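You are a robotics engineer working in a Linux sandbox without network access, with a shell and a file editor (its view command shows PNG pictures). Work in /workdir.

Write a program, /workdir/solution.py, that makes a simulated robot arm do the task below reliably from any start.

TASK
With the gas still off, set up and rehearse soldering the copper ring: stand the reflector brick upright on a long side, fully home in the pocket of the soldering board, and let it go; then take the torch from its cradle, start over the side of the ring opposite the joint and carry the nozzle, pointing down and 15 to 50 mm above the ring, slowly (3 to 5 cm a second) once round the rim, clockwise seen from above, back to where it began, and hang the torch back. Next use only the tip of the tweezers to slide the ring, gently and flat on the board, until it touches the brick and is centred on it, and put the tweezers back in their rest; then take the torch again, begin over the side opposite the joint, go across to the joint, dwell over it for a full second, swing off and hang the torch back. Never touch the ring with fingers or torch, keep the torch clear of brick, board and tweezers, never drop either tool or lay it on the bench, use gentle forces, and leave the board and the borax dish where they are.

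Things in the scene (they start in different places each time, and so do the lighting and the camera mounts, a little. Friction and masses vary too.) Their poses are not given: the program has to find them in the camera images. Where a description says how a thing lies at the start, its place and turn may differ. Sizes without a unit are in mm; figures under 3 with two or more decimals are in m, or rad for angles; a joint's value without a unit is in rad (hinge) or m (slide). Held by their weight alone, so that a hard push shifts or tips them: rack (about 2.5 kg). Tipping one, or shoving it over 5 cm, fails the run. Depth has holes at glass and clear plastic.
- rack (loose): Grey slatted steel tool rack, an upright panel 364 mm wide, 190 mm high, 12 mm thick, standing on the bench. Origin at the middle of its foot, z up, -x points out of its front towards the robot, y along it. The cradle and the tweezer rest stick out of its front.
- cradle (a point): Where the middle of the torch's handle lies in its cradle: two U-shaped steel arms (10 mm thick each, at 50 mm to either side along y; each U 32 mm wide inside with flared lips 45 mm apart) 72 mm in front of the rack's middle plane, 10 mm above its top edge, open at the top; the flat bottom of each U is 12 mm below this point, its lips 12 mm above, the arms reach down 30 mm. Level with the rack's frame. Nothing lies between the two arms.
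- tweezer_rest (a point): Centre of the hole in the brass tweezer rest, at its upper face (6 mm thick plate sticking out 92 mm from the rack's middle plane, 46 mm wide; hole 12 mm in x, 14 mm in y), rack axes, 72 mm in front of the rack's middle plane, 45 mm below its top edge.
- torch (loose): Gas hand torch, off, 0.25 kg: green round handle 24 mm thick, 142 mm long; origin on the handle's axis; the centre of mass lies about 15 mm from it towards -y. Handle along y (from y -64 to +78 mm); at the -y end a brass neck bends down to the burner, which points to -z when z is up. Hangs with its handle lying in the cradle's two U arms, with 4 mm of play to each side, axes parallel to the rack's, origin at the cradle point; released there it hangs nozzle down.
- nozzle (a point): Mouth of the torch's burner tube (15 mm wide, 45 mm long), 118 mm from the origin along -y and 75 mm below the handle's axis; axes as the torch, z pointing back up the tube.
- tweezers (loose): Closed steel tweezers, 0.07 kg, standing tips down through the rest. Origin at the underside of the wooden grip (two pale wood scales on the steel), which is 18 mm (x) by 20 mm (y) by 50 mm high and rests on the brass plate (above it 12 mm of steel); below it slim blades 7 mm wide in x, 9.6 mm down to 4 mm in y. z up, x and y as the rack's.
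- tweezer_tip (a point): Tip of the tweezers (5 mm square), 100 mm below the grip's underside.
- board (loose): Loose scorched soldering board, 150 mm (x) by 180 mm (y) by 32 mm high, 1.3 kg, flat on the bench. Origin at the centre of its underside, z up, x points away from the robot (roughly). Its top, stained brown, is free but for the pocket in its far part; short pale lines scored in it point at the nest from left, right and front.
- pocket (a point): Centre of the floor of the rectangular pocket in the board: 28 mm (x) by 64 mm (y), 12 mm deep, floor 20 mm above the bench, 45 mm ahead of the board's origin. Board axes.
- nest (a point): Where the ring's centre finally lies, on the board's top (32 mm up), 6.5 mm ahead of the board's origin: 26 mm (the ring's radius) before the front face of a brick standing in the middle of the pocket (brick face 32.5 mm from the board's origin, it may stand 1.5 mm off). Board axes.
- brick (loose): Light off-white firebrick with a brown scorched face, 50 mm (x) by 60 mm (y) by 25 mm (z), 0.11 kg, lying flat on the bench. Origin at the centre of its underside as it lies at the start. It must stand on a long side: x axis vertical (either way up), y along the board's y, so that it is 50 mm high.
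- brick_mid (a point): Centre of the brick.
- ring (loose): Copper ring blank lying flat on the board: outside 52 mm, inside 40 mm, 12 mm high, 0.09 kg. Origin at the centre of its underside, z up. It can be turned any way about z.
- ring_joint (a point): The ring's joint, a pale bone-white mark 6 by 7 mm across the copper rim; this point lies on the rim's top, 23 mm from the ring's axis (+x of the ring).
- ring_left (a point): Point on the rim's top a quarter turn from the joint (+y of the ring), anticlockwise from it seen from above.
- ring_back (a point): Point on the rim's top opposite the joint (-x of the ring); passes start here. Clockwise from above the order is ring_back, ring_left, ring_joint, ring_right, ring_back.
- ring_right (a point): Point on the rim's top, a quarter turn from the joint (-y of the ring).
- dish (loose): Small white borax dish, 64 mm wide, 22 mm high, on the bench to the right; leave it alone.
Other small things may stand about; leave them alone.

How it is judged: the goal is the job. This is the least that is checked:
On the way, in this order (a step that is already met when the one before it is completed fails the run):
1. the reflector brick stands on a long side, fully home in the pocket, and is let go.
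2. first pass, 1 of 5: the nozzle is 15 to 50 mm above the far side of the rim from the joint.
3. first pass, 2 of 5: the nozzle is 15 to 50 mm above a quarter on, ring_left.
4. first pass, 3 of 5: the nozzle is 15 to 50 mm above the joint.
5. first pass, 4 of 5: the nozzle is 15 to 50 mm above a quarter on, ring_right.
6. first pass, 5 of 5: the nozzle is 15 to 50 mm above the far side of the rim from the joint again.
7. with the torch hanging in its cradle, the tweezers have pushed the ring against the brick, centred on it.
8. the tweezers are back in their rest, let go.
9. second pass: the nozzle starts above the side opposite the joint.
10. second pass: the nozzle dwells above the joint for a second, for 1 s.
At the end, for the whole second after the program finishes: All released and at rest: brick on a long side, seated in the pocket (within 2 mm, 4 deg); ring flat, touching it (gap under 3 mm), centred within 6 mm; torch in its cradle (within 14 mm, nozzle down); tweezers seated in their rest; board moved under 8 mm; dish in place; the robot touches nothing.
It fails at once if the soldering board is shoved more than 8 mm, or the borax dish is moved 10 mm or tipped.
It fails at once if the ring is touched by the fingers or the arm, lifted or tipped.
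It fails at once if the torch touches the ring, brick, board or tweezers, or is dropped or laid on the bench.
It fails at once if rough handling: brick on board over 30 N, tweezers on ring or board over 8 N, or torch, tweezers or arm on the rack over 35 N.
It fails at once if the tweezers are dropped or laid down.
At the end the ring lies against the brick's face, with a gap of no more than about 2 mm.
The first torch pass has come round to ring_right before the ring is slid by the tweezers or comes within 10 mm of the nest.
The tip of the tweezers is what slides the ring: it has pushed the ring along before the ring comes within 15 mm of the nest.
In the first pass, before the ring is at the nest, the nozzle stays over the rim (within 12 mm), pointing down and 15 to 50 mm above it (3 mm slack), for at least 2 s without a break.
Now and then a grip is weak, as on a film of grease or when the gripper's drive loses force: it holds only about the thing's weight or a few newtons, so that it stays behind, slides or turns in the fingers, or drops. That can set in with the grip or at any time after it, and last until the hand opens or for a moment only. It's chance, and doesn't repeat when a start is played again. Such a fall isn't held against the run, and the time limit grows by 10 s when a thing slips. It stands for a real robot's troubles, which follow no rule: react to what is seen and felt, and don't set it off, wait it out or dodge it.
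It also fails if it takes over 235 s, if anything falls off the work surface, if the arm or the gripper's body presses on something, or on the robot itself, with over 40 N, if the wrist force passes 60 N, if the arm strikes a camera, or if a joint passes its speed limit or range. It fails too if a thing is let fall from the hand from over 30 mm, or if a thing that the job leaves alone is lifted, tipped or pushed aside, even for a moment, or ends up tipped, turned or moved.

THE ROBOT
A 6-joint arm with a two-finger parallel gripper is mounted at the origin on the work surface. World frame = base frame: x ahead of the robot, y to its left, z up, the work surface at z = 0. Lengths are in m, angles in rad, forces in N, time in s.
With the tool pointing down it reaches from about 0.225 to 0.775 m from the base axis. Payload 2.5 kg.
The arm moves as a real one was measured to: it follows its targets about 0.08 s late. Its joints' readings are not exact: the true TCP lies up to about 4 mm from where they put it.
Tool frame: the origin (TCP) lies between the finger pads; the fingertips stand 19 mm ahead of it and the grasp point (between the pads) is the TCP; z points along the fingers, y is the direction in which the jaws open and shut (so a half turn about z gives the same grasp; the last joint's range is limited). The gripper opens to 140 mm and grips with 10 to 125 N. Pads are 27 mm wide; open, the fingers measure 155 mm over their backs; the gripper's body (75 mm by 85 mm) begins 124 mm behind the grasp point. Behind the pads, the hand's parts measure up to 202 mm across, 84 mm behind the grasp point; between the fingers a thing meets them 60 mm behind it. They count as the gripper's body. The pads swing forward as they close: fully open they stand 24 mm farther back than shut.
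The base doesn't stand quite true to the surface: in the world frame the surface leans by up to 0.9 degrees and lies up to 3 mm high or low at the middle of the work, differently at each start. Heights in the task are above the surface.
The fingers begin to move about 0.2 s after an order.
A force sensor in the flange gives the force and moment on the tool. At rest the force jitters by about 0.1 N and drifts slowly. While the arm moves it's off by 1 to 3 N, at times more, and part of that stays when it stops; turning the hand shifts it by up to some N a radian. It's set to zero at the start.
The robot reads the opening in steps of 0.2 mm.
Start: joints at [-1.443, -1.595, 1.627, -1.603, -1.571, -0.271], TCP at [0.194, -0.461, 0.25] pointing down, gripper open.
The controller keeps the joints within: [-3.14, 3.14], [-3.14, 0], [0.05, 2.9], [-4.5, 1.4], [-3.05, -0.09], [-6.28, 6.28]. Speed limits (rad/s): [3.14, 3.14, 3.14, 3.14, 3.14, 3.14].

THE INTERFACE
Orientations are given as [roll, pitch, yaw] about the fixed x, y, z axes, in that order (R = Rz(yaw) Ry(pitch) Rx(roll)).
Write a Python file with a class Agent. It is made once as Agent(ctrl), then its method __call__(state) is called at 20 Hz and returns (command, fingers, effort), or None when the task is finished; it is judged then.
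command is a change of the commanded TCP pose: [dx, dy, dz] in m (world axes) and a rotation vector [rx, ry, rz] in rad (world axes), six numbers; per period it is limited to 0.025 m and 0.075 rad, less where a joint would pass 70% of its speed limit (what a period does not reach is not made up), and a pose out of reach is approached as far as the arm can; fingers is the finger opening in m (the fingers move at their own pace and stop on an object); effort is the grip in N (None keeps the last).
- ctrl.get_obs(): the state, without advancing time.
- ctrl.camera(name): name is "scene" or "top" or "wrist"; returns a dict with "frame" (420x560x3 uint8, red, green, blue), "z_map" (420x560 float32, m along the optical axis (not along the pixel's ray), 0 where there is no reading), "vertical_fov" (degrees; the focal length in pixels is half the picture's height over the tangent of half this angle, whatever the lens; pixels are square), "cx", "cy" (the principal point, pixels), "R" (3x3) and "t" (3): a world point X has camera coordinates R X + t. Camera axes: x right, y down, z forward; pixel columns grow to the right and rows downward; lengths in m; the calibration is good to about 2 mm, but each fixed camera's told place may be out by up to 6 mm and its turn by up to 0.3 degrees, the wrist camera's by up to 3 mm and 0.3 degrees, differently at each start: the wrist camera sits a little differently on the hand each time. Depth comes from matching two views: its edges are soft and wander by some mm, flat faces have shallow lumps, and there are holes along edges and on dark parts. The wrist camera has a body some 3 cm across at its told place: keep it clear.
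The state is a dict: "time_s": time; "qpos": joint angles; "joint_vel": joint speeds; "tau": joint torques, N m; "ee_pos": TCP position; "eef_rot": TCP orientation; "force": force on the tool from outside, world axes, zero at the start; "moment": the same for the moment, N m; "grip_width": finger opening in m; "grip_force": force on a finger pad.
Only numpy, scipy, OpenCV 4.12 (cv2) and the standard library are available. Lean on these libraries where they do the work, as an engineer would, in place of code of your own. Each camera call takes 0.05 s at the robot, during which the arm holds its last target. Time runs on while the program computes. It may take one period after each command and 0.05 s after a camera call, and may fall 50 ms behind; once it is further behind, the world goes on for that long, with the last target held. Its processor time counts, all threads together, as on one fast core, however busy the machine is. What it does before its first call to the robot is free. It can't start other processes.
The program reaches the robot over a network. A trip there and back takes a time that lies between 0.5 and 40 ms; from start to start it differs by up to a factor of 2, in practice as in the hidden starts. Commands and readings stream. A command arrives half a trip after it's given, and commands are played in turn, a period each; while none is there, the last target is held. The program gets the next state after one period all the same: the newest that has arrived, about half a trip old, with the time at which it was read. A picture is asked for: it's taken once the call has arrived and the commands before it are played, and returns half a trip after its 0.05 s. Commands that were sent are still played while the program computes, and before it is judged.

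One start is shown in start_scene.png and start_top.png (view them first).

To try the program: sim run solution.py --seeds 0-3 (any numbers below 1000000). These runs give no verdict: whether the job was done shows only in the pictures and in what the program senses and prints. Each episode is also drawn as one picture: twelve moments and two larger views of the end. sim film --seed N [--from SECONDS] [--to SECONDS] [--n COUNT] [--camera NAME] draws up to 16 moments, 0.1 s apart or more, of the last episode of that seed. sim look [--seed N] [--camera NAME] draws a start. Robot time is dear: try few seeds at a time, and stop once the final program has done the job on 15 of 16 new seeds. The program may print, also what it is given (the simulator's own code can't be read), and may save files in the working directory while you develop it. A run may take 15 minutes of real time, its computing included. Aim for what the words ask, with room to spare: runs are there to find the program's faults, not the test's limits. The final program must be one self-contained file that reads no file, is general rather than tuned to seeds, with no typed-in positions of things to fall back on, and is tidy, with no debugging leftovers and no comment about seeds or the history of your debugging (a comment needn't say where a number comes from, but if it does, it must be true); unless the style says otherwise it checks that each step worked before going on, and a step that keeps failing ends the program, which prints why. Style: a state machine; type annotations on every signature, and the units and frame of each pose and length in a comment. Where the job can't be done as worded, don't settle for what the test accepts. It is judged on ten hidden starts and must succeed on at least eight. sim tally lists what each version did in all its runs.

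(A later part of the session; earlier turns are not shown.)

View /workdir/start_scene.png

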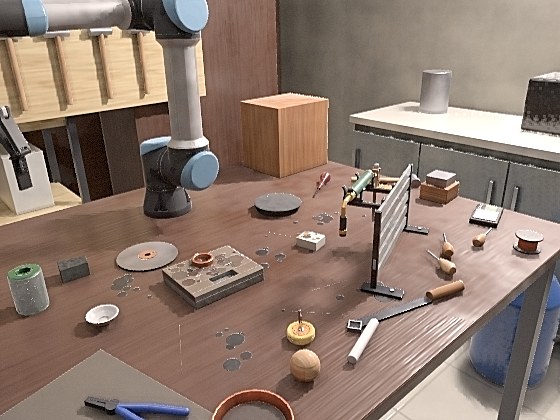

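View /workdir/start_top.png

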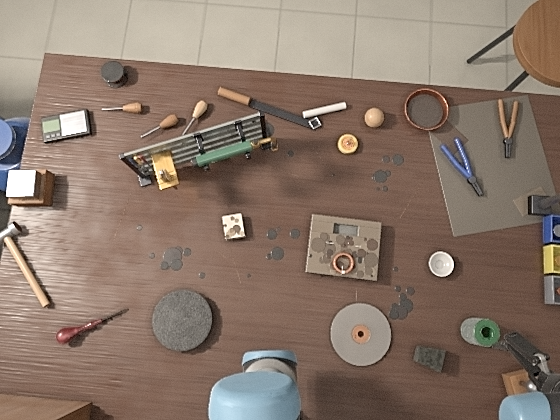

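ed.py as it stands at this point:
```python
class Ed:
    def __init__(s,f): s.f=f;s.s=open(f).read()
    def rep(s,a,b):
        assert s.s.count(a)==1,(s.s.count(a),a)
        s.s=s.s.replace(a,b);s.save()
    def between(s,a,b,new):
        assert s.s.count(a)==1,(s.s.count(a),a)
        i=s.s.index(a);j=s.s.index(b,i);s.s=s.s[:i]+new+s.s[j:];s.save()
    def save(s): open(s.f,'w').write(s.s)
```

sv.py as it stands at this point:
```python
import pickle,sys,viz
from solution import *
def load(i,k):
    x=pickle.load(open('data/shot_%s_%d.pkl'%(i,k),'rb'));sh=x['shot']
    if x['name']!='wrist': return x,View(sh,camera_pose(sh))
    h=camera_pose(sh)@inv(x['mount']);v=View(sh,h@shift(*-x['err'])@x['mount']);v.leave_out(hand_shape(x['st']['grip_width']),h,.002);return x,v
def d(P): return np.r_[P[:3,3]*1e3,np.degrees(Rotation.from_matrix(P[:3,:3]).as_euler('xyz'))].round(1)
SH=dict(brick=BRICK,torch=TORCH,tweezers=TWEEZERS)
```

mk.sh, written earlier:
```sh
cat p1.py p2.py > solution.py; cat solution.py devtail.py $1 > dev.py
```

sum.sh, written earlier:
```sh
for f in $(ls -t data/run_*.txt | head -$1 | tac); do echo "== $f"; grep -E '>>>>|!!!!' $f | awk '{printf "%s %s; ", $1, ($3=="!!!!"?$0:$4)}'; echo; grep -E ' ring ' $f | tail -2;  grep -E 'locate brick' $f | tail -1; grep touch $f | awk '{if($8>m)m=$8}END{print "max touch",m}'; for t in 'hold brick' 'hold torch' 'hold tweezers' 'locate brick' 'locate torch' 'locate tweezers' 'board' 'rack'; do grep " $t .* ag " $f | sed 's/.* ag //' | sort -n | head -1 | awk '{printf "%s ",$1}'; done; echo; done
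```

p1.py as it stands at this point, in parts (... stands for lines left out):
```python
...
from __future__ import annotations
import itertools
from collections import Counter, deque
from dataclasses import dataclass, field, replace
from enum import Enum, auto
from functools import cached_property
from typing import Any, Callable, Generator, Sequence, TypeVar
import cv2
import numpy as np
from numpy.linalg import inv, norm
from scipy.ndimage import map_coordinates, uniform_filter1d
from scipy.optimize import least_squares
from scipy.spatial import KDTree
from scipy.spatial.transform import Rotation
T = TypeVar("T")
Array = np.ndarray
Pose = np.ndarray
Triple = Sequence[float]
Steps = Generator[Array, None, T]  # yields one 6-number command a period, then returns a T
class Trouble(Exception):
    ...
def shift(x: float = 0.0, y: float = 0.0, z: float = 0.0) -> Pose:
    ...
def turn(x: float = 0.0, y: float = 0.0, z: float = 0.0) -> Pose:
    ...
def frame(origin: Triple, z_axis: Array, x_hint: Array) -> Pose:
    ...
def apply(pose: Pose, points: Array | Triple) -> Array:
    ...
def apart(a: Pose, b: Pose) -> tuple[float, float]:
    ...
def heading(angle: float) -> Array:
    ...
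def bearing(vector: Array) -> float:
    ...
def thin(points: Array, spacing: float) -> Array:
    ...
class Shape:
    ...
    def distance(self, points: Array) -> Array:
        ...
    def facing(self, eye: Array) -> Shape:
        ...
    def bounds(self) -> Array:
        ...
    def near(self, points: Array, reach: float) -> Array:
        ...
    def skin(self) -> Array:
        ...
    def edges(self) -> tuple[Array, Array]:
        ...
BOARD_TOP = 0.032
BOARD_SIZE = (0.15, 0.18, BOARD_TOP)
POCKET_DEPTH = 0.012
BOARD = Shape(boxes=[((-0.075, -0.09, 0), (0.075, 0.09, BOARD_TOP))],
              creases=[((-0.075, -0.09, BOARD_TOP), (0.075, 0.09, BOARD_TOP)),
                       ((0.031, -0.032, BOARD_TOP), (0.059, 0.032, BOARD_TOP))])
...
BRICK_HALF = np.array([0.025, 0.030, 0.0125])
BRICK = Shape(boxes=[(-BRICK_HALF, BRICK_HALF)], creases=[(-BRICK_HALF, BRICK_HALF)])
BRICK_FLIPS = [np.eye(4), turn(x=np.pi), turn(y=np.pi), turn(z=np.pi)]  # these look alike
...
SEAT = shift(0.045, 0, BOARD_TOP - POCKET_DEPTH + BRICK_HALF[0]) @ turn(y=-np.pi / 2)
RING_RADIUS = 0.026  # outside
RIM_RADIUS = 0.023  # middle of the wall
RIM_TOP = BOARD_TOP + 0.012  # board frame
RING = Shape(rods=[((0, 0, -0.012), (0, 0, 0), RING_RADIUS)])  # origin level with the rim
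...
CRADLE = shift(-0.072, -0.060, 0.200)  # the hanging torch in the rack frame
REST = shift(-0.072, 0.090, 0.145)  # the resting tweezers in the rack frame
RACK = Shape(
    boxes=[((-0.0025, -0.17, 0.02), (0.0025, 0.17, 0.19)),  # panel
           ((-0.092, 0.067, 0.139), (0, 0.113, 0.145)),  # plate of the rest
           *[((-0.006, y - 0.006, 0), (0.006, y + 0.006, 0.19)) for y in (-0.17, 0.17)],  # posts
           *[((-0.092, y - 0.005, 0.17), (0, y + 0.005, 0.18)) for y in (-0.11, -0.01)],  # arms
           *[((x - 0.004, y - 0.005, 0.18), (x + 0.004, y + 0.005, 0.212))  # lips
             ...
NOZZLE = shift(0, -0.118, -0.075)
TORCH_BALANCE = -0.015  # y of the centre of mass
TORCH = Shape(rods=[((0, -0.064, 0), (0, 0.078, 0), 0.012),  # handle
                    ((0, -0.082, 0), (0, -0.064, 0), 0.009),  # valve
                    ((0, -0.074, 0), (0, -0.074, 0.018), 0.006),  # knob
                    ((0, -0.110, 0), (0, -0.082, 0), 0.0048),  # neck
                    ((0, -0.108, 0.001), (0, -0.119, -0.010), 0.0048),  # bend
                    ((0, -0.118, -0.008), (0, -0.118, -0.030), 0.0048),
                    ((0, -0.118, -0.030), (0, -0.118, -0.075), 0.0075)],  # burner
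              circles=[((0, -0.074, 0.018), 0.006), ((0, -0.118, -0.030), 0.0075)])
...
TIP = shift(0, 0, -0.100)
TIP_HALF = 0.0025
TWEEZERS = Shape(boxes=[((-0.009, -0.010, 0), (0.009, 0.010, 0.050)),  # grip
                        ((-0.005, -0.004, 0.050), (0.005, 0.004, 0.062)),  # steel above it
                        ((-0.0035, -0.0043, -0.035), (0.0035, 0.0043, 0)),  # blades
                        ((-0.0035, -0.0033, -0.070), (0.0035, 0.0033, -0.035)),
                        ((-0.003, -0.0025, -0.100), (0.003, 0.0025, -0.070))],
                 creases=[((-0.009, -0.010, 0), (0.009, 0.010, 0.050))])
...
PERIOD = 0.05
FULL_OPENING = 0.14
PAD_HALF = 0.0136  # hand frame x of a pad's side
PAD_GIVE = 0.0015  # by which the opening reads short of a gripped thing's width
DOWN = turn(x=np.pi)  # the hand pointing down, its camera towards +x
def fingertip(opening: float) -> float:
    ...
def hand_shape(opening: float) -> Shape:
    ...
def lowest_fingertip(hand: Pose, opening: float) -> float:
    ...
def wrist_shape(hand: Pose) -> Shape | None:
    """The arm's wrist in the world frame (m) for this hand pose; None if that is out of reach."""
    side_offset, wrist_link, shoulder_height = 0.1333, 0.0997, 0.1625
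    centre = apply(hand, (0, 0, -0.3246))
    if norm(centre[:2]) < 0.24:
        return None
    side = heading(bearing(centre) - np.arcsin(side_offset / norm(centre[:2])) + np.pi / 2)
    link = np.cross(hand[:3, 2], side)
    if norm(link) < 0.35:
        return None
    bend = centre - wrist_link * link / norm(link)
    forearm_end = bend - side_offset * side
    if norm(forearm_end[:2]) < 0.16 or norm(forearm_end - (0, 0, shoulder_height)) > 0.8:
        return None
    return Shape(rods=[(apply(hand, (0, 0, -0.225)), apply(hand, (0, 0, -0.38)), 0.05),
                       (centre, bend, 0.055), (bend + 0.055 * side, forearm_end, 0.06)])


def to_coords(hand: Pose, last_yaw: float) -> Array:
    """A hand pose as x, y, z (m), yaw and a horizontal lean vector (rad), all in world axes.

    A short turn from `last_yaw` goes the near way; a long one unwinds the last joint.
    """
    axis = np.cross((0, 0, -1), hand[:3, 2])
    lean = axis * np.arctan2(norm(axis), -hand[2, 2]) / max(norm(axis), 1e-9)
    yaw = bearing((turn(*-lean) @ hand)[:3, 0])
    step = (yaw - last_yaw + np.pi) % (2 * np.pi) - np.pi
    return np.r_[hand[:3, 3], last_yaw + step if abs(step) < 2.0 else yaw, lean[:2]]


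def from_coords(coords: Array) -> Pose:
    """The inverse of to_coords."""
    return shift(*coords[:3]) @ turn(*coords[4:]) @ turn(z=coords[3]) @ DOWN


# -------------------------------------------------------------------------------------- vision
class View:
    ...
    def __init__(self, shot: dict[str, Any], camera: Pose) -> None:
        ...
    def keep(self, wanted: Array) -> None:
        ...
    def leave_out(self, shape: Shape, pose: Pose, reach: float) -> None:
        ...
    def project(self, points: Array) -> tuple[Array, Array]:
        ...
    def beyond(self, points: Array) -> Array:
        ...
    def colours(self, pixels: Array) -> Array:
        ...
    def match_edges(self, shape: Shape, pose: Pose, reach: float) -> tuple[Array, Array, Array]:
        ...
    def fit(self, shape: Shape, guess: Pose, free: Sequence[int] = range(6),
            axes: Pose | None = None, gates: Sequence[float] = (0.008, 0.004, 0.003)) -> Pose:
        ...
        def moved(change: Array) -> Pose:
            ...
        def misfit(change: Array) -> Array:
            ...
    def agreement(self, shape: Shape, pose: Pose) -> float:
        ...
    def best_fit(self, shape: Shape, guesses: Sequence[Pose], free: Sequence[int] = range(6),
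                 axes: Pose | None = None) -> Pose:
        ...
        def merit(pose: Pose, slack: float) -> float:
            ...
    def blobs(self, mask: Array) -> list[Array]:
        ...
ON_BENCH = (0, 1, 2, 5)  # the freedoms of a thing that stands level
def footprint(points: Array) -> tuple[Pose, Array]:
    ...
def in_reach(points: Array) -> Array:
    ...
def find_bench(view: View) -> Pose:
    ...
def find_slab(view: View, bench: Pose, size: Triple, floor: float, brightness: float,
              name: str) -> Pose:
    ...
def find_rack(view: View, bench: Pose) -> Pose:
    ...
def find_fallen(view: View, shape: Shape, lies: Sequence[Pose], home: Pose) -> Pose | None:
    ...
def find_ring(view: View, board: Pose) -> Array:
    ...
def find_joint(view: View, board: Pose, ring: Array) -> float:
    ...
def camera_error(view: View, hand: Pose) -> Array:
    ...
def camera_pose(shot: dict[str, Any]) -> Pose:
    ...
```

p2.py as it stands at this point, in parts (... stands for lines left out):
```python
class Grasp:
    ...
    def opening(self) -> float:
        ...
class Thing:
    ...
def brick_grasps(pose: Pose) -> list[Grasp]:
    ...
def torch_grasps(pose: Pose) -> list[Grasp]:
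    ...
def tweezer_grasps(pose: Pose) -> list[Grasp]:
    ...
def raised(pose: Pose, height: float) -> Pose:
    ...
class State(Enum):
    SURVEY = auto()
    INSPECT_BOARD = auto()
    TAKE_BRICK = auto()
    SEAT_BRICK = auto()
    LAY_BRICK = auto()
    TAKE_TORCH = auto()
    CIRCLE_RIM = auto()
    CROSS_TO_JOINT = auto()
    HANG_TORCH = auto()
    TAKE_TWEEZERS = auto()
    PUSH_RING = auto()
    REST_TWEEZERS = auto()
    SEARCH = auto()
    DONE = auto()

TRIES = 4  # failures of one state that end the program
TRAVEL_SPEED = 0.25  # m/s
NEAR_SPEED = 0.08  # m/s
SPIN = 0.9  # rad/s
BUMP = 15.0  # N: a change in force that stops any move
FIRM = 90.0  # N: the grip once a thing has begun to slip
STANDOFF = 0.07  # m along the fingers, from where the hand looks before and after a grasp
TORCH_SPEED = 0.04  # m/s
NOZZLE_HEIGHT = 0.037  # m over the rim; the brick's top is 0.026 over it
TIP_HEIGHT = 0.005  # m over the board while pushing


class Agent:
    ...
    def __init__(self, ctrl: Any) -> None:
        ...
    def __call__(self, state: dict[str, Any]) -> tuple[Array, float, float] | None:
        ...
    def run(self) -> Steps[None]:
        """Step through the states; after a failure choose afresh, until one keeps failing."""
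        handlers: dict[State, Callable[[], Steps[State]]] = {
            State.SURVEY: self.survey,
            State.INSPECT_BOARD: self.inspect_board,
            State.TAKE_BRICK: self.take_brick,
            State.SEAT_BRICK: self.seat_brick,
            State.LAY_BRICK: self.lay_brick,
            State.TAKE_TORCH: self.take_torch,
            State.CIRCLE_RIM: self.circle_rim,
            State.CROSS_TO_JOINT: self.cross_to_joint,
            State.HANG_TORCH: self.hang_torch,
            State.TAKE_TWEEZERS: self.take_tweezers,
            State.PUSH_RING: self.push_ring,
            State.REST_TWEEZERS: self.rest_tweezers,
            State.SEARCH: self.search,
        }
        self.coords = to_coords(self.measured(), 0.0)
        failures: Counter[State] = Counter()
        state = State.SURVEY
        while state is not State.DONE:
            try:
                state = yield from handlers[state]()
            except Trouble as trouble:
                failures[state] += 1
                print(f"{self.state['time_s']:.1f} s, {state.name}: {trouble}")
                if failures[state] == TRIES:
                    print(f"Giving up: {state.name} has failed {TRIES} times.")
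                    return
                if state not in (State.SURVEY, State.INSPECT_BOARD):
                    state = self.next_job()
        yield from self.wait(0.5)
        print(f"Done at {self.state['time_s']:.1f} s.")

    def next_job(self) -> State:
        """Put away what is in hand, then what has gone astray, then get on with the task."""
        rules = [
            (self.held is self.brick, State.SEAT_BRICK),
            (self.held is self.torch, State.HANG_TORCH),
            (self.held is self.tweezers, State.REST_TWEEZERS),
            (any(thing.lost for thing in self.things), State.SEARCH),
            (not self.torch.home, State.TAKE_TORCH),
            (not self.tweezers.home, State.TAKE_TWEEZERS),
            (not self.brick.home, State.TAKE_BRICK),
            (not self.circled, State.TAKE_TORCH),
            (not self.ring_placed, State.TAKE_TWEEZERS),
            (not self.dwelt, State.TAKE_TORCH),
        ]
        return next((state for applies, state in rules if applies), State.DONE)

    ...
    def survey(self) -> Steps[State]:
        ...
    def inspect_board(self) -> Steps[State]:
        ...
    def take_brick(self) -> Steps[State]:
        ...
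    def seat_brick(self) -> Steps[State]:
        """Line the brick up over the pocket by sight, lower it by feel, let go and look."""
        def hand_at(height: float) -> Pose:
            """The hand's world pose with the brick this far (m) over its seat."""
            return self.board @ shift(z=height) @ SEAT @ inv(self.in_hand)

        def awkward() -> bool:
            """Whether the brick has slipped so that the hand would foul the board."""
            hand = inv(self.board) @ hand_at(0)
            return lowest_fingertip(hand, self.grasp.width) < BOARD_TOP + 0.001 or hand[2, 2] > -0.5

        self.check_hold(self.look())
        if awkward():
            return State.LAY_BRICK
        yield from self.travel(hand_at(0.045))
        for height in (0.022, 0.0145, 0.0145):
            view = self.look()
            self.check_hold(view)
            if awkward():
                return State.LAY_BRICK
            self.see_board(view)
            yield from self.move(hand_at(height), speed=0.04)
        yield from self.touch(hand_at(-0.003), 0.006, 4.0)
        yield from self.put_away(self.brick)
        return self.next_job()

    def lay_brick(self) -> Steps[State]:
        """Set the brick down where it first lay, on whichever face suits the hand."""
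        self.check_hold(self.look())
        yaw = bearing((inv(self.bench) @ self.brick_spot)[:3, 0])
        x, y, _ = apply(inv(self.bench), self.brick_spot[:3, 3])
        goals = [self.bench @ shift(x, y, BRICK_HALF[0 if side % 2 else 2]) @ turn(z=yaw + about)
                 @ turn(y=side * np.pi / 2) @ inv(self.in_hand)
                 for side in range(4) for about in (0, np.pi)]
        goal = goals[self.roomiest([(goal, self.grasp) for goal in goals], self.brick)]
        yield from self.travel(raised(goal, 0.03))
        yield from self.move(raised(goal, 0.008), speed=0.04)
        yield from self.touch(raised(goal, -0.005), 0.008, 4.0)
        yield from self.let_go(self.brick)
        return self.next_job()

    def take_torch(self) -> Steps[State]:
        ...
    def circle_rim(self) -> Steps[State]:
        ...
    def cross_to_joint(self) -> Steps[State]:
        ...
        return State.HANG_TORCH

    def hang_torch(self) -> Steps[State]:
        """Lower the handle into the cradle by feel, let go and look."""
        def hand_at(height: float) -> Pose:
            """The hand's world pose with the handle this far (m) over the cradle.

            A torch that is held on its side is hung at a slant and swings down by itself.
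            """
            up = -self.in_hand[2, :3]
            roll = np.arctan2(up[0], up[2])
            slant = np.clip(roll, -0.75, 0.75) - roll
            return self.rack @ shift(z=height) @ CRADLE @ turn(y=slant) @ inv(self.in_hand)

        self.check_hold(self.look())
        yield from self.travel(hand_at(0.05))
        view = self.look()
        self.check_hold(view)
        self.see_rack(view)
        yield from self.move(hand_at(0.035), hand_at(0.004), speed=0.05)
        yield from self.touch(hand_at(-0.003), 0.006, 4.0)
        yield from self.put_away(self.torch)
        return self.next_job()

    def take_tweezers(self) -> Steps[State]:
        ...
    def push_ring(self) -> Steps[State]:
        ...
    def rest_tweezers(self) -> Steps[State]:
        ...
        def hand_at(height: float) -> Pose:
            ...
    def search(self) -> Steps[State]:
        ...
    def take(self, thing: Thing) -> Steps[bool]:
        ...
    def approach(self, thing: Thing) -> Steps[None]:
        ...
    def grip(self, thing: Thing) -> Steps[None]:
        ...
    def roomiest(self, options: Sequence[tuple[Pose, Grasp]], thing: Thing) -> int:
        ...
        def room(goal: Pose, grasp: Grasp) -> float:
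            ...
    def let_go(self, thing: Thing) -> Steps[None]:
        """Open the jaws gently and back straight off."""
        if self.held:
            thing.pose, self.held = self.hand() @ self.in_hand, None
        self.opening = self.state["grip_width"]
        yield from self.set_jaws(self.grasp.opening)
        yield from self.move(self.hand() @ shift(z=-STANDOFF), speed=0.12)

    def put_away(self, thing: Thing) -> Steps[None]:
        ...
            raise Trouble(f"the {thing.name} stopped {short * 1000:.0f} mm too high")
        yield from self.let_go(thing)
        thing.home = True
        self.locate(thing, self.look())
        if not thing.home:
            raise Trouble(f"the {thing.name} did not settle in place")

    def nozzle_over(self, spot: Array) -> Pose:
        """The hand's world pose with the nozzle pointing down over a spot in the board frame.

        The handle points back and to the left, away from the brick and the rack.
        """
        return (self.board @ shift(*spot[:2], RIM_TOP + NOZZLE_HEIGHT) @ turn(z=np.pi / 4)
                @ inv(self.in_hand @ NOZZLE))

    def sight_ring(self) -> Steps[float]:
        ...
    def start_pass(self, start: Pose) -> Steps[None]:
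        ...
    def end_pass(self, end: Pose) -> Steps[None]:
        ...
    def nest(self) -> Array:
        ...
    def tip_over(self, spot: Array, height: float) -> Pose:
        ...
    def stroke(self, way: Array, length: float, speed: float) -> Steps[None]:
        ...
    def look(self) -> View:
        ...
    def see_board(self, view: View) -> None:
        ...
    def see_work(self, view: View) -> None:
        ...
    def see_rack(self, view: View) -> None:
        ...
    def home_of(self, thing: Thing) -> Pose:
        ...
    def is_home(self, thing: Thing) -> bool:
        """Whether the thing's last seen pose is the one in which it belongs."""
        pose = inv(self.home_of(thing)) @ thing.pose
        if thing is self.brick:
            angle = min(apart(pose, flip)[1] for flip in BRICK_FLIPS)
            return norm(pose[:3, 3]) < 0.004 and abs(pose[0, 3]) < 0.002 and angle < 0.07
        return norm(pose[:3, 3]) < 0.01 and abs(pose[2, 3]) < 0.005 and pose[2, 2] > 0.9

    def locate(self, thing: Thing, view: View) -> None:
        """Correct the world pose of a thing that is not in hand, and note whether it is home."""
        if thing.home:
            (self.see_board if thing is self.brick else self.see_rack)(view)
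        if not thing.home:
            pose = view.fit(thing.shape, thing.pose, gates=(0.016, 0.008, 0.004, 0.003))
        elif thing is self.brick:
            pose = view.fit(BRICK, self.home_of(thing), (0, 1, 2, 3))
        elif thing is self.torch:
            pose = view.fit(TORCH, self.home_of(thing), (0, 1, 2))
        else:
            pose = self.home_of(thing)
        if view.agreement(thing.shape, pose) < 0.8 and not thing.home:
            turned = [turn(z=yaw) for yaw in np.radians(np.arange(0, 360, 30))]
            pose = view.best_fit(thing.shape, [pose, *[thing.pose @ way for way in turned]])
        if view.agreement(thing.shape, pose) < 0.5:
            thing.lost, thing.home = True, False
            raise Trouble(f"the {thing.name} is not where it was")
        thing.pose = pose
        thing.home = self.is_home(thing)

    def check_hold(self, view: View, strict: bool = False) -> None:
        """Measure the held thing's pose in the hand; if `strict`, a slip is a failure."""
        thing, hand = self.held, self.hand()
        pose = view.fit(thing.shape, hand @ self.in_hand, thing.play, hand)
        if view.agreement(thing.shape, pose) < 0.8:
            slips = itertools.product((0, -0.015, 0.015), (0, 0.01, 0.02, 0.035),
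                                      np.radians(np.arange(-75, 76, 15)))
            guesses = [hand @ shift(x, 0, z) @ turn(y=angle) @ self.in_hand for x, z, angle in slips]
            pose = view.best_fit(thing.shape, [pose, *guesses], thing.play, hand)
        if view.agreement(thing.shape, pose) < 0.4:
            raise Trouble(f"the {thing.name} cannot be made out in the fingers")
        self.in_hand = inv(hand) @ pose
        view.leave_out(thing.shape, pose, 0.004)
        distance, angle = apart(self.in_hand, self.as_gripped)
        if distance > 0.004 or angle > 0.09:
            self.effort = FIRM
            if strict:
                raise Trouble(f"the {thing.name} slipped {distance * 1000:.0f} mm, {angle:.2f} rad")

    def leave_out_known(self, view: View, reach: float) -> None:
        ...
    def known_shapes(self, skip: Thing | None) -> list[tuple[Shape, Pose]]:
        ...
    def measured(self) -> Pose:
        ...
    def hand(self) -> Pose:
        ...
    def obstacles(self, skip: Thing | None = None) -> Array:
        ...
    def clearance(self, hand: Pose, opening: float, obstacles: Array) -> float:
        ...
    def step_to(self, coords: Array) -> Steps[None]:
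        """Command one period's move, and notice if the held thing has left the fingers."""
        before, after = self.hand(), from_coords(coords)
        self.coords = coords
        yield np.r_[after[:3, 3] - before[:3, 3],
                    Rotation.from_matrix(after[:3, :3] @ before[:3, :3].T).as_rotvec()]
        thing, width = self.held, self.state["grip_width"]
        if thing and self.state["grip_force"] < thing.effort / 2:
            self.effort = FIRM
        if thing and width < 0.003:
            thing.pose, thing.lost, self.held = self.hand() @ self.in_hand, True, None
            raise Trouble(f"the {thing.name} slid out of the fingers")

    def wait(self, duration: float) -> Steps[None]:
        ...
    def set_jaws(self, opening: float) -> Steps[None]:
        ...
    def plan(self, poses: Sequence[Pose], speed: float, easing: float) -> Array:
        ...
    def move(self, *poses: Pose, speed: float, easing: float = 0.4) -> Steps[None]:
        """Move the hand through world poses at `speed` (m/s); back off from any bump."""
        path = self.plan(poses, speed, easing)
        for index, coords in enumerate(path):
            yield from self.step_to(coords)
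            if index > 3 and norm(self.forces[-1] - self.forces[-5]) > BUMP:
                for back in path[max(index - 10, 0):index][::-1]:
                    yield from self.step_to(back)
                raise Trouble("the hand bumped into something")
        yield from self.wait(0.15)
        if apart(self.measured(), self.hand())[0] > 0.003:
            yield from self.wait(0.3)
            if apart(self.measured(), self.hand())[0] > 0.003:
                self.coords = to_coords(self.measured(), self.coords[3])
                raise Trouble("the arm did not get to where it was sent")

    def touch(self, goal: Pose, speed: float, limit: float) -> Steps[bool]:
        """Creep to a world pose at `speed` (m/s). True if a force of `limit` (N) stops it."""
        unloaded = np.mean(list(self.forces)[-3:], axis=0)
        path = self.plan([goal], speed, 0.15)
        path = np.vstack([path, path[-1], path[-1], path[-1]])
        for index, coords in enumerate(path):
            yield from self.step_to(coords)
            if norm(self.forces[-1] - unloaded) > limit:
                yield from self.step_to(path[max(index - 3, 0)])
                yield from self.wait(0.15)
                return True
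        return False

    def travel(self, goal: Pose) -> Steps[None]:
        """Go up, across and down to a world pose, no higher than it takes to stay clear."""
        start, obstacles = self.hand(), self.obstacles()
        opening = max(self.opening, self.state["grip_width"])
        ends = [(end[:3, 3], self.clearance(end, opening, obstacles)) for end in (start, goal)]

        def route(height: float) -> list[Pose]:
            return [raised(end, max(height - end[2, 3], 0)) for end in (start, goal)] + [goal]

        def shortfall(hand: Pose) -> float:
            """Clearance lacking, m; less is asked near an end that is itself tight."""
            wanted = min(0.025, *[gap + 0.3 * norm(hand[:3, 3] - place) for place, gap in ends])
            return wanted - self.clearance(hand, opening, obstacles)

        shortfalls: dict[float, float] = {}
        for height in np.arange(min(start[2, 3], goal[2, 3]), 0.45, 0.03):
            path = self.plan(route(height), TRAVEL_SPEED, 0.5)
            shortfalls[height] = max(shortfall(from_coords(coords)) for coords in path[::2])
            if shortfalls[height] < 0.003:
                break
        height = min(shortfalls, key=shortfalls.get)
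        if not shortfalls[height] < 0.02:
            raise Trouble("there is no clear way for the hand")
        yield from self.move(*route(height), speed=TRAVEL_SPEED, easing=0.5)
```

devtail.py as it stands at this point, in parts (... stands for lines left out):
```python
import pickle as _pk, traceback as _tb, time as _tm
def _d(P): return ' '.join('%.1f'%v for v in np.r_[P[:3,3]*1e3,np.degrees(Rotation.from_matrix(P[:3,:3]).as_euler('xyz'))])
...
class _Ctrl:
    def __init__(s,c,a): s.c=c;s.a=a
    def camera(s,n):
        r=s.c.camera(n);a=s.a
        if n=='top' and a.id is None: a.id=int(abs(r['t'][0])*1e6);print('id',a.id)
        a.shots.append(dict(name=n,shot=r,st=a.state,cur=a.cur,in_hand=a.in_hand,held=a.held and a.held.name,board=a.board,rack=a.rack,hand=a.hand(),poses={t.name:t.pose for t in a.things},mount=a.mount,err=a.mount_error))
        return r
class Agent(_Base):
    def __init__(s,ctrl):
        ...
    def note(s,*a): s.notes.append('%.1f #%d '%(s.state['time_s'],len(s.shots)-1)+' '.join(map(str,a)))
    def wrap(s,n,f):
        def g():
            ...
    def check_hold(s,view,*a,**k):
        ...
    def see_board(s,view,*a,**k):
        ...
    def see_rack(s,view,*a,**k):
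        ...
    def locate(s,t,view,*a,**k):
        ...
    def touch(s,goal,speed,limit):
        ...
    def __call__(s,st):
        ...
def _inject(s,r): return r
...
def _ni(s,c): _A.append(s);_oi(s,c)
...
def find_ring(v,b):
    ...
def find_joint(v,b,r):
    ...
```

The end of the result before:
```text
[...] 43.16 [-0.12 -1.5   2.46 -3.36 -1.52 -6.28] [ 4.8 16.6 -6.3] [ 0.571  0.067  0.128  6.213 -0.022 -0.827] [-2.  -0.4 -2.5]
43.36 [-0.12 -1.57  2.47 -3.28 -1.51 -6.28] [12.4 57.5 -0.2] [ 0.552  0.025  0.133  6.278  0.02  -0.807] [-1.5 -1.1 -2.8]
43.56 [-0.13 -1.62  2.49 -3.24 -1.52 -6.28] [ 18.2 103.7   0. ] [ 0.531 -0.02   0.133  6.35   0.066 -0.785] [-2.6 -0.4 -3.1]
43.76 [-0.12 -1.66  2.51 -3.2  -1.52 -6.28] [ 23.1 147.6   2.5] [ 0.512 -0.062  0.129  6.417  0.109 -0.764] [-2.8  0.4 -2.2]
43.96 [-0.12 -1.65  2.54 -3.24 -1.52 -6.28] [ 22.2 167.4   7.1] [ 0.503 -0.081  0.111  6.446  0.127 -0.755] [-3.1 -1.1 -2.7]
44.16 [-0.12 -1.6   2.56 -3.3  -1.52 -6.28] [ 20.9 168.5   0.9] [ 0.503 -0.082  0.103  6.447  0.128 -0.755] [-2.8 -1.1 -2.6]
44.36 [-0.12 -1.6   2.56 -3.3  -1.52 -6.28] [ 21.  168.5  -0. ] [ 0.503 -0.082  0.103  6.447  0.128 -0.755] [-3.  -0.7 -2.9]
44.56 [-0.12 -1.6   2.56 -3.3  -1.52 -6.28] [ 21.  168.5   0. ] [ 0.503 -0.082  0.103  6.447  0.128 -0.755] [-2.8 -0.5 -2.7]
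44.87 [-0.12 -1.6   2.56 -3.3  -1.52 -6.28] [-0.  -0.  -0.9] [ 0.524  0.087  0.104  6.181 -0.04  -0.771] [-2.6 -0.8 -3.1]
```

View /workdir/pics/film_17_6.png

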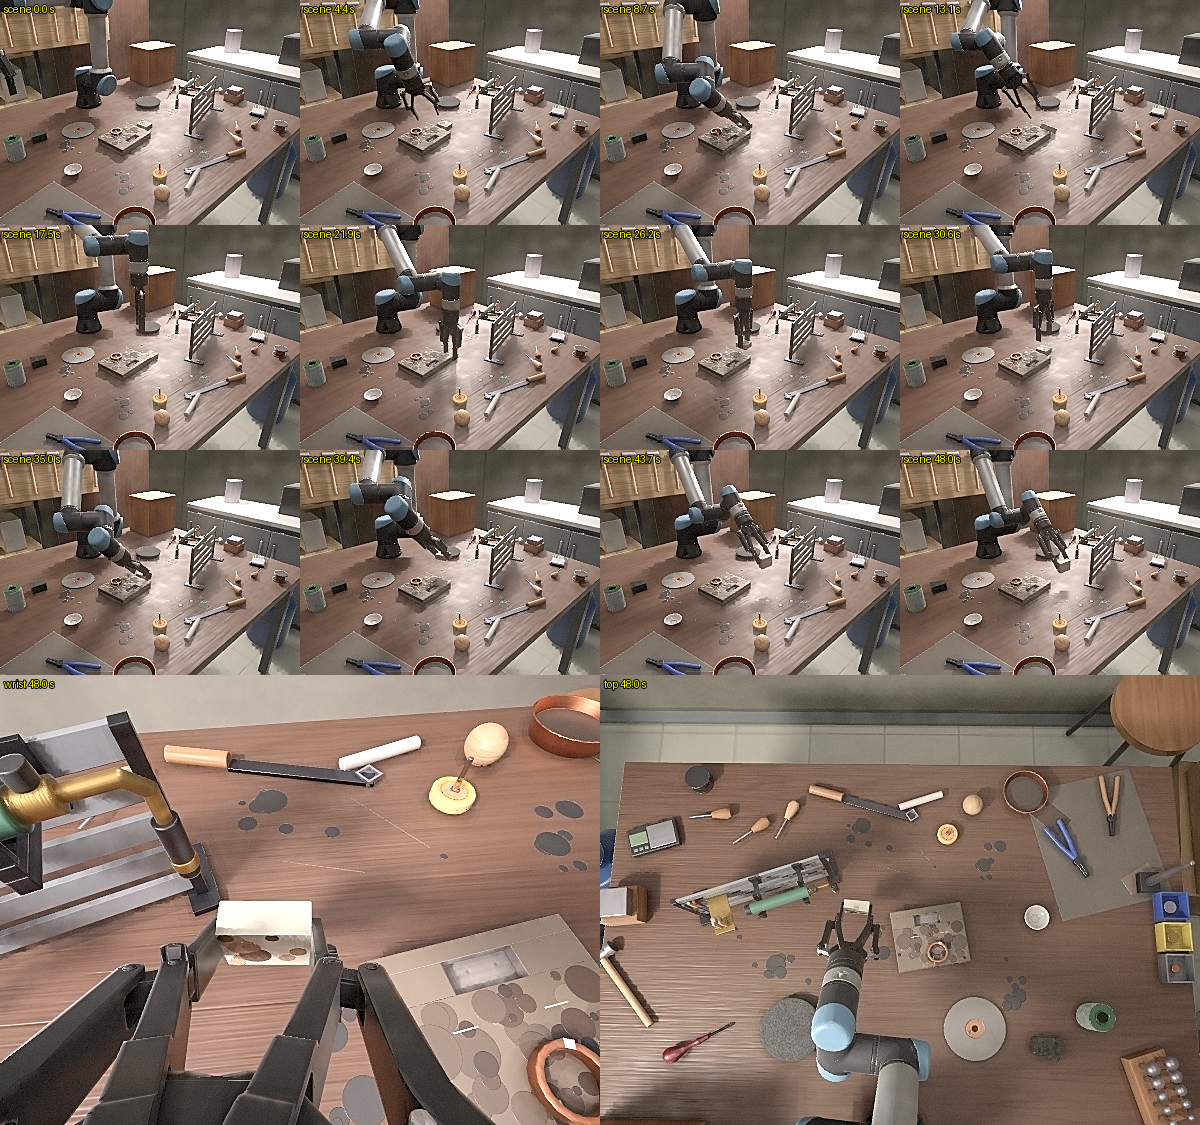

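```bash
cd /workdir; python3 - <<'E'
from ed import *
e=Ed('p1.py')
e.between("    A short turn from","def from_coords",'''    The yaw goes the near way round from `last_yaw`, unless that would wind up the last joint.
    """
    axis = np.cross((0, 0, -1), hand[:3, 2])
    lean = axis * np.arctan2(norm(axis), -hand[2, 2]) / max(norm(axis), 1e-9)
    yaw = bearing((turn(*-lean) @ hand)[:3, 0])
    step = (yaw - last_yaw + np.pi) % (2 * np.pi) - np.pi
    if abs(step) < 0.3 or abs(last_yaw + step) < 3.7:
        yaw = last_yaw + step
    return np.r_[hand[:3, 3], yaw, lean[:2]]


''')
e=Ed('p2.py')
e.between('''        thing, width = self.held, self.state["grip_width"]''',"    def wait(",'''        thing = self.held
        if thing and self.state["grip_width"] < 0.003:
            thing.pose, thing.lost, self.held = self.hand() @ self.in_hand, True, None
            raise Trouble(f"the {thing.name} slid out of the fingers")
        if thing and self.state["grip_force"] < thing.effort / 2 and self.effort < FIRM:
            self.effort = FIRM
            raise Trouble(f"the grip on the {thing.name} went weak")

''')
e.rep("and notice if the held thing has left the fingers","and feel whether the held thing is still safely gripped")
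e.between("        for index, coords in enumerate(path):\n            yield from self.step_to(coords)\n            if index > 3","    def touch(",'''        for index, coords in enumerate(path):
            yield from self.step_to(coords)
            if index > 3 and norm(self.forces[-1] - self.forces[-5]) > BUMP:
                for back in path[max(index - 10, 0):index][::-1]:
                    yield from self.step_to(back)
                raise Trouble("the hand bumped into something")
            recent = path[max(index - 8, 0):index + 1, :3]
            if index > 8 and norm(recent - self.state["ee_pos"], axis=1).min() > 0.015:
                yield from self.wait(0.4)
                self.coords = to_coords(self.measured(), self.coords[3])
                raise Trouble("the arm cannot follow its path")
        yield from self.wait(0.15)

''')
e.rep('''        self.check_hold(self.look())
        if awkward():
            return State.LAY_BRICK
        yield from self.travel''','''        self.check_hold(self.look())
        if awkward():
            return State.LAY_BRICK
        yield from self.travel''')
e.rep('''                if state not in (State.SURVEY, State.INSPECT_BOARD):
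''','''                yield from self.settle()
                if state not in (State.SURVEY, State.INSPECT_BOARD):
''')
e.rep('''    def next_job(''','''    def settle(self) -> Steps[None]:
        """After a failure, let the arm and anything that is sliding come to rest."""
        try:
            yield from self.wait(0.3)
        except Trouble as trouble:
            print(f"{self.state['time_s']:.1f} s: {trouble}")

    def next_job(''')
E
rm data/shot_*; sh mk.sh inj1.py; sim run dev.py --seeds 6; sh sum.sh 1
```

```text
seed 6: ran (55.87 s, 2.42 s of it while the program computed)
  peaks (forces smoothed over 0.04 s; joint_speed as a share of its limit): {'wrist_N': 13.01, 'joint_speed': 0.31}
  printed:
    /workdir/dev.py:1323: RuntimeWarning: invalid value encountered in scalar subtract
      return wanted - self.clearance(hand, opening, obstacles)
    id 18998
    12.7 s, SEAT_BRICK: the grip on the brick went weak
    13.0 s, SEAT_BRICK: the brick cannot be made out in the fingers
    13.3 s: the brick slid out of the fingers
    52.5 s, TAKE_TORCH: there is no clear way for the hand
    53.1 s, TAKE_TORCH: there is no clear way for the hand
    53.6 s, TAKE_TORCH: there is no clear way for the hand
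    54.2 s, TAKE_TORCH: there is no clear way for the hand
    Giving up: TAKE_TORCH has failed 4 times.
seed 6 drawn, picture: /workdir/pics/film_18_6.png
1 run
== data/run_18998.txt
0.0 survey; 0.1 inspect_board; 2.8 take_brick; 10.8 seat_brick; 12.7 12.7 #6 !!!! the grip on the brick went weak; 13.0 seat_brick; 13.0 13.0 #7 !!!! the brick cannot be made out in the fingers; 13.3 search; 15.9 take_brick; 25.1 seat_brick; 25.1 lay_brick; 31.8 take_brick; 41.4 seat_brick; 52.5 take_torch; 52.5 52.5 #22 !!!! there is no clear way for the hand; 53.1 take_torch; 53.1 53.1 #22 !!!! there is no clear way for the hand; 53.6 take_torch; 53.6 53.6 #22 !!!! there is no clear way for the hand; 54.2 take_torch; 54.2 54.2 #22 !!!! there is no clear way for the hand; 
2.8 #2 ring [-41.3 -11.9  44. ] togo [ -6.8 155.2]
52.5 #22 locate brick -0.5 0.1 -0.2 -0.2 0.0 0.0 True ag 0.96
max touch 14.0
0.00 0.94 0.92
```

```bash
cd /workdir; python3 - <<'E'
from ed import *
e=Ed('p1.py')
e.rep("if norm(centre[:2]) < 0.24:","if norm(centre[:2]) < 0.22:")
e.rep("    if norm(forearm_end[:2]) < 0.16 or norm(forearm_end - (0, 0, shoulder_height)) > 0.8:","    if norm(forearm_end[:2]) < 0.1 or not 0.16 < norm(forearm_end - (0, 0, shoulder_height)) < 0.8:")
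e=Ed('p2.py')
e.rep('''back straight off."""''','''draw the hand up and back."""''')
e.rep("yield from self.move(self.hand() @ shift(z=-STANDOFF), speed=0.12)","yield from self.move(raised(self.hand(), 0.05) @ shift(z=-0.02), speed=0.12)")
e.rep("TRIES = 4","TRIES = 5")
e.rep("from where the hand looks before and after a grasp","from where the hand looks before a grasp")
e.between('''        def hand_at(height: float) -> Pose:
            """The hand's world pose with the brick this far''',"    def lay_brick(",'''        def check_hold(view: View) -> None:
            self.check_hold(view)
            if self.brick_awkward():
                raise Trouble("the brick is held so that the hand would foul the board")

        check_hold(self.look())
        yield from self.travel(self.brick_over_seat(0.045))
        for height in (0.022, 0.0145, 0.0145):
            view = self.look()
            check_hold(view)
            self.see_board(view)
            yield from self.move(self.brick_over_seat(height), speed=0.04)
        yield from self.touch(self.brick_over_seat(-0.003), 0.006, 4.0)
        yield from self.put_away(self.brick)
        return self.next_job()

''')
e.rep('''            (self.held is self.brick, State.SEAT_BRICK),
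''','''            (self.held is self.brick and self.brick_awkward(), State.LAY_BRICK),
            (self.held is self.brick, State.SEAT_BRICK),
''')
e.rep("    def nozzle_over(",'''    def brick_over_seat(self, height: float) -> Pose:
        """The hand's world pose with the held brick this far (m) over its seat."""
        return self.board @ shift(z=height) @ SEAT @ inv(self.in_hand)

    def brick_awkward(self) -> bool:
        """Whether seating the brick as it is held would bring the hand down on the board."""
        hand = inv(self.board) @ self.brick_over_seat(0)
        return lowest_fingertip(hand, self.grasp.width) < BOARD_TOP + 0.001 or hand[2, 2] > -0.5

    def nozzle_over(''')
e.rep("ends = [(end[:3, 3], self.clearance(end, opening, obstacles)) for end in (start, goal)]","ends = [(end[:3, 3], max(self.clearance(end, opening, obstacles), 0))\n                for end in (start, goal)]")
e.rep("raised(goal, -0.005), 0.008","raised(goal, -0.005), 0.006")
E
sed -i "s/^_PLAN=.*/_PLAN=[('circle_rim',0.9),('push_ring',1.3)]/" inj1.py
rm data/shot_*; sh mk.sh inj1.py; sim run dev.py --seeds 6; sh sum.sh 1
```

```text
seed 6: ran (52.59 s, 3.45 s of it while the program computed)
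  peaks (forces smoothed over 0.04 s; joint_speed as a share of its limit): {'wrist_N': 5.82, 'joint_speed': 0.41}
  printed:
    id 18998
    11.2 s, TAKE_BRICK: poor grip on the brick: 60 mm, 3 N
    37.8 s, CIRCLE_RIM: the grip on the torch went weak
    38.1 s, HANG_TORCH: the torch cannot be made out in the fingers
    38.4 s: the torch slid out of the fingers
    48.3 s, HANG_TORCH: there is no clear way for the hand
    49.1 s, HANG_TORCH: there is no clear way for the hand
    50.0 s, HANG_TORCH: there is no clear way for the hand
    50.7 s, HANG_TORCH: there is no clear way for the hand
    Giving up: HANG_TORCH has failed 5 times.
seed 6 drawn, picture: /workdir/pics/film_19_6.png
1 run
== data/run_18998.txt
0.0 survey; 0.1 inspect_board; 2.8 take_brick; 11.2 11.2 #3 !!!! poor grip on the brick: 60 mm, 3 N; 11.5 take_brick; 17.3 seat_brick; 28.3 take_torch; 36.6 circle_rim; 37.8 37.8 #15 !!!! the grip on the torch went weak; 38.1 hang_torch; 38.1 38.1 #16 !!!! the torch cannot be made out in the fingers; 38.4 search; 40.8 take_torch; 48.3 hang_torch; 48.3 48.3 #21 !!!! there is no clear way for the hand; 49.1 hang_torch; 49.1 49.1 #22 !!!! there is no clear way for the hand; 50.0 hang_torch; 50.0 50.0 #23 !!!! there is no clear way for the hand; 50.7 hang_torch; 50.7 50.7 #24 !!!! there is no clear way for the hand; 
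2.8 #2 ring [-41.3 -11.9  44. ] togo [ -6.8 155.2]
28.3 #12 locate brick -0.5 0.2 1.0 0.2 0.0 0.0 True ag 0.96
max touch 6.3
0.92 0.00 0.95 0.97 0.93 0.94
```

```bash
cd /workdir; tail -22 data/run_18998.txt | head -12; cat >> sv.py <<'E'
def agent_at(i,k):
    x,v=load(i,k);a=Agent(None);a.state=x['st'];a.coords=to_coords(x['hand'],0);a.board=x['board'];a.rack=x['rack'];a.mount=x['mount'];a.mount_error=x['err'];a.in_hand=x['in_hand'];a.opening=0
    for t in a.things:
        t.pose=x['poses'][t.name]
        if t.name==x['held']: a.held=t
    for n in('bench','clutter','ring','grasp'):
        if n in x: setattr(a,n,x[n] if n!='grasp' else Grasp(*x[n]))
    return a,v
E
sed -i 's/mount=a.mount,/mount=a.mount,bench=a.bench,clutter=a.clutter,ring=a.ring,grasp=(a.grasp.hand,a.grasp.width),/' devtail.py
python3 - <<'E'
from sv import *
a,v=agent_at(18998,22);ob=a.obstacles()
up=-a.in_hand[2,:3];roll=np.arctan2(up[0],up[2]);sl=np.clip(roll,-.75,.75)-roll
for h in (0,.05,.1):
  g=a.rack@shift(z=h)@CRADLE@turn(y=sl)@inv(a.in_hand);print(roll,d(g),wrist_shape(g) is None,apply(g,(0,0,-.3246)),a.clearance(g,.024,ob))
E
```

View /workdir/pics/film_19_6.png

```text
37.8 #15 !!!! the grip on the torch went weak
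38.1 #15 >>>> hang_torch
38.1 #16 hold torch -15.2 -0.0 -7.4 -179.9 -0.7 -90.0 ag 0.00 w 27.8 f 0
38.1 #16 !!!! the torch cannot be made out in the fingers
38.4 #16 >>>> search
40.8 #17 >>>> take_torch
43.2 #18 locate torch 356.6 42.2 32.1 -43.9 -72.3 79.7 False ag 0.99
45.3 #18 touch False left 0.0 peak 0.9 end [0.4 0.5 0. ]
46.6 #19 hold torch -15.2 0.0 10.4 179.8 76.8 -90.2 ag 0.98 w 20.7 f 49
47.3 #20 hold torch -15.4 0.0 10.8 -179.7 77.1 -89.7 ag 0.98 w 20.7 f 49
48.3 #20 >>>> hang_torch
48.3 #21 hold torch -15.4 0.0 10.9 179.4 76.7 -90.6 ag 0.97 w 20.7 f 49
1.3385645759093254 [545.5 234.1 209.5 136.4   0.2 -71.4] True [0.7579 0.3047 0.4446] -inf
1.3385645759093254 [546.  234.2 259.5 136.4   0.2 -71.4] True [0.7584 0.3049 0.4946] -inf
1.3385645759093254 [546.6 234.4 309.5 136.4   0.2 -71.4] True [0.7589 0.305  0.5446] -inf
```

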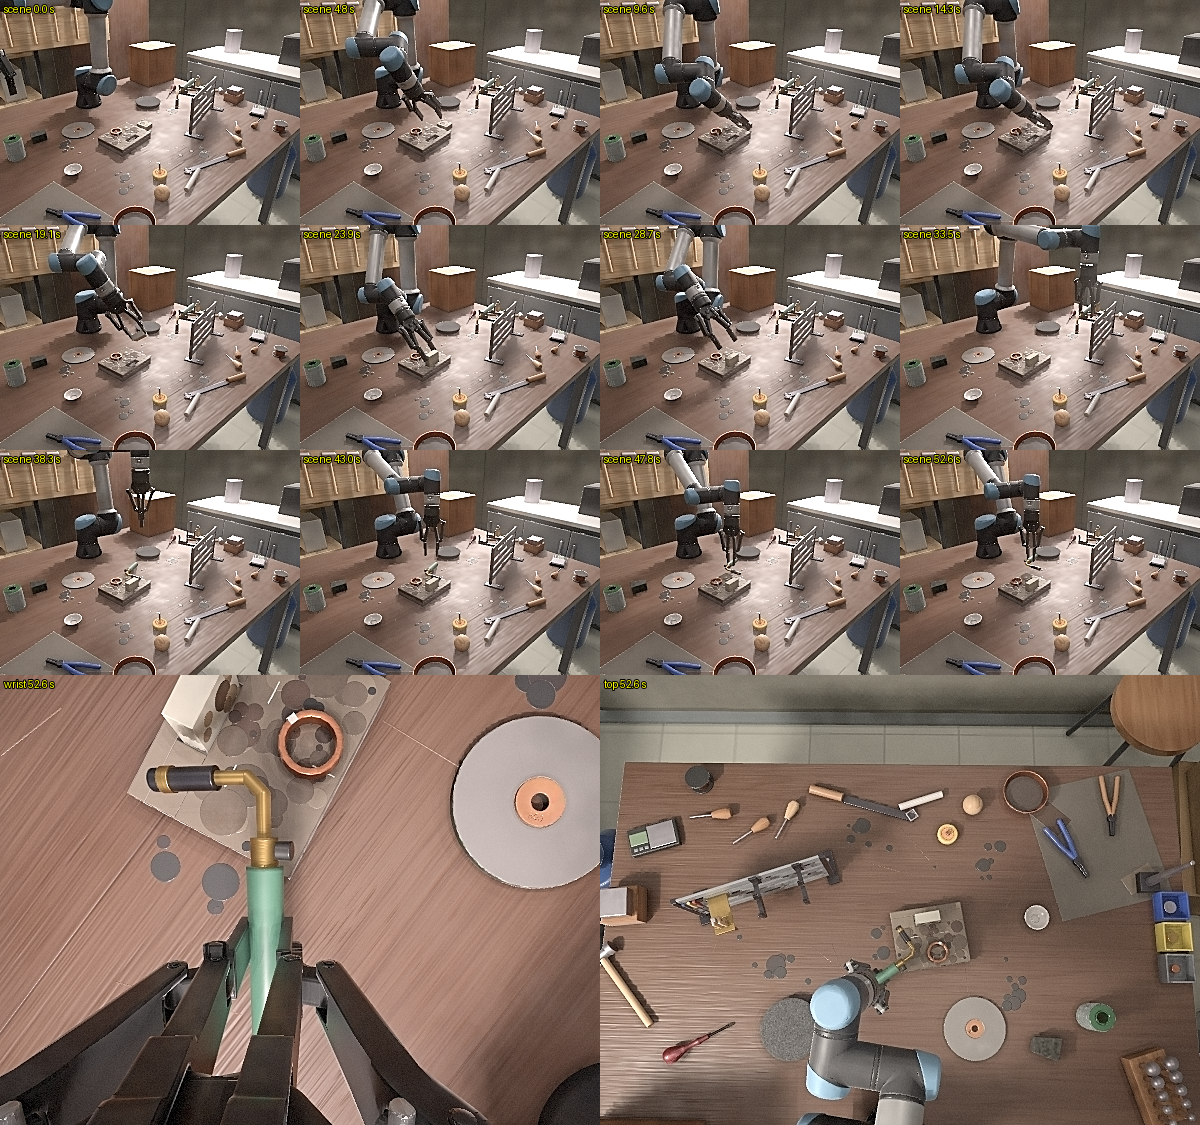

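```bash
cd /workdir; python3 - <<'E'
from ed import *
e=Ed('p2.py')
e.between("            A torch that is held on its side","        self.check_hold(self.look())\n        yield from self.travel(hand_at(0.05))",'''            The hand can lean far towards the robot but little away from it. A torch that it
            cannot set upright swings down by itself, moved along to clear the end of the rack.
            """
            up = -self.in_hand[2, :3]
            roll = np.arctan2(up[0], up[2])
            slant = np.clip(roll, -0.75, 0.15) - roll
            along = -0.013 if abs(slant) > 0.8 else 0.0
            return self.rack @ CRADLE @ shift(0, along, height) @ turn(y=slant) @ inv(self.in_hand)

''')
e.rep("pose = view.fit(TORCH, self.home_of(thing), (0, 1, 2))","""guess = self.home_of(thing) @ shift(y=(inv(self.home_of(thing)) @ thing.pose)[1, 3])
            pose = view.fit(TORCH, guess, (0, 1, 2))""")
e.rep("return norm(pose[:3, 3]) < 0.01 and abs(pose[2, 3]) < 0.005 and pose[2, 2] > 0.9","return bool(np.all(np.abs(pose[:3, 3]) < (0.008, 0.02, 0.005)) and pose[2, 2] > 0.9)")
e.rep('''        if view.agreement(thing.shape, pose) < 0.8:
            slips''','''        if view.agreement(thing.shape, pose) < 0.85:
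            slips''')
e.rep('''            pose = view.best_fit(thing.shape, [pose, *guesses], thing.play, hand)
''','''            if thing is self.torch:
                guesses += [pose @ turn(y=roll) for roll in np.radians(np.arange(-90, 91, 10))]
            pose = view.best_fit(thing.shape, [pose, *guesses], thing.play, hand)
''')
E
rm data/shot_*; sh mk.sh inj1.py; sim run dev.py --seeds 6; sh sum.sh 1
```

```text
seed 6: ran (86.98 s, 3.36 s of it while the program computed)
  peaks (forces smoothed over 0.04 s; joint_speed as a share of its limit): {'wrist_N': 5.34, 'joint_speed': 0.41}
  printed:
    id 18998
    31.3 s, CIRCLE_RIM: the grip on the torch went weak
    31.6 s, HANG_TORCH: the torch cannot be made out in the fingers
    32.0 s: the torch slid out of the fingers
    80.6 s, PUSH_RING: the grip on the tweezers went weak
    80.9 s, REST_TWEEZERS: the tweezers cannot be made out in the fingers
    81.2 s: the tweezers slid out of the fingers
    84.1 s, TAKE_TWEEZERS: the hand has no way to get at the tweezers
    84.7 s, TAKE_TWEEZERS: the hand has no way to get at the tweezers
    85.0 s, TAKE_TWEEZERS: the hand has no way to get at the tweezers
    85.3 s, TAKE_TWEEZERS: the hand has no way to get at the tweezers
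    85.6 s, TAKE_TWEEZERS: the hand has no way to get at the tweezers
    Giving up: TAKE_TWEEZERS has failed 5 times.
seed 6 drawn, picture: /workdir/pics/film_20_6.png
1 run
== data/run_18998.txt
0.0 survey; 0.1 inspect_board; 2.9 take_brick; 10.8 seat_brick; 21.8 take_torch; 30.1 circle_rim; 31.3 31.3 #14 !!!! the grip on the torch went weak; 31.6 hang_torch; 31.6 31.6 #15 !!!! the torch cannot be made out in the fingers; 32.0 search; 34.4 take_torch; 41.9 hang_torch; 48.9 take_torch; 55.1 circle_rim; 64.6 hang_torch; 71.9 take_tweezers; 79.1 push_ring; 80.6 80.6 #35 !!!! the grip on the tweezers went weak; 80.9 rest_tweezers; 80.9 80.9 #36 !!!! the tweezers cannot be made out in the fingers; 81.2 search; 84.1 take_tweezers; 84.1 84.1 #37 !!!! the hand has no way to get at the tweezers; 84.7 take_tweezers; 84.7 84.7 #37 !!!! the hand has no way to get at the tweezers; 85.0 take_tweezers; 85.0 85.0 #37 !!!! the hand has no way to get at the tweezers; 85.3 take_tweezers; 85.3 85.3 #37 !!!! the hand has no way to get at the tweezers; 85.6 take_tweezers; 85.6 85.6 #37 !!!! the hand has no way to get at the tweezers; 
2.9 #2 ring [-41.4 -12.   44. ] togo [ -6.7 155.3]
57.4 #27 ring [-41.9 -10.9  44. ] togo [47.4 11.9]
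57.4 #27 locate brick -0.1 1.0 1.0 0.9 0.0 0.0 True ag 0.96
max touch 4.9
0.92 0.00 0.00 0.95 0.74 0.89 0.93 0.91
```

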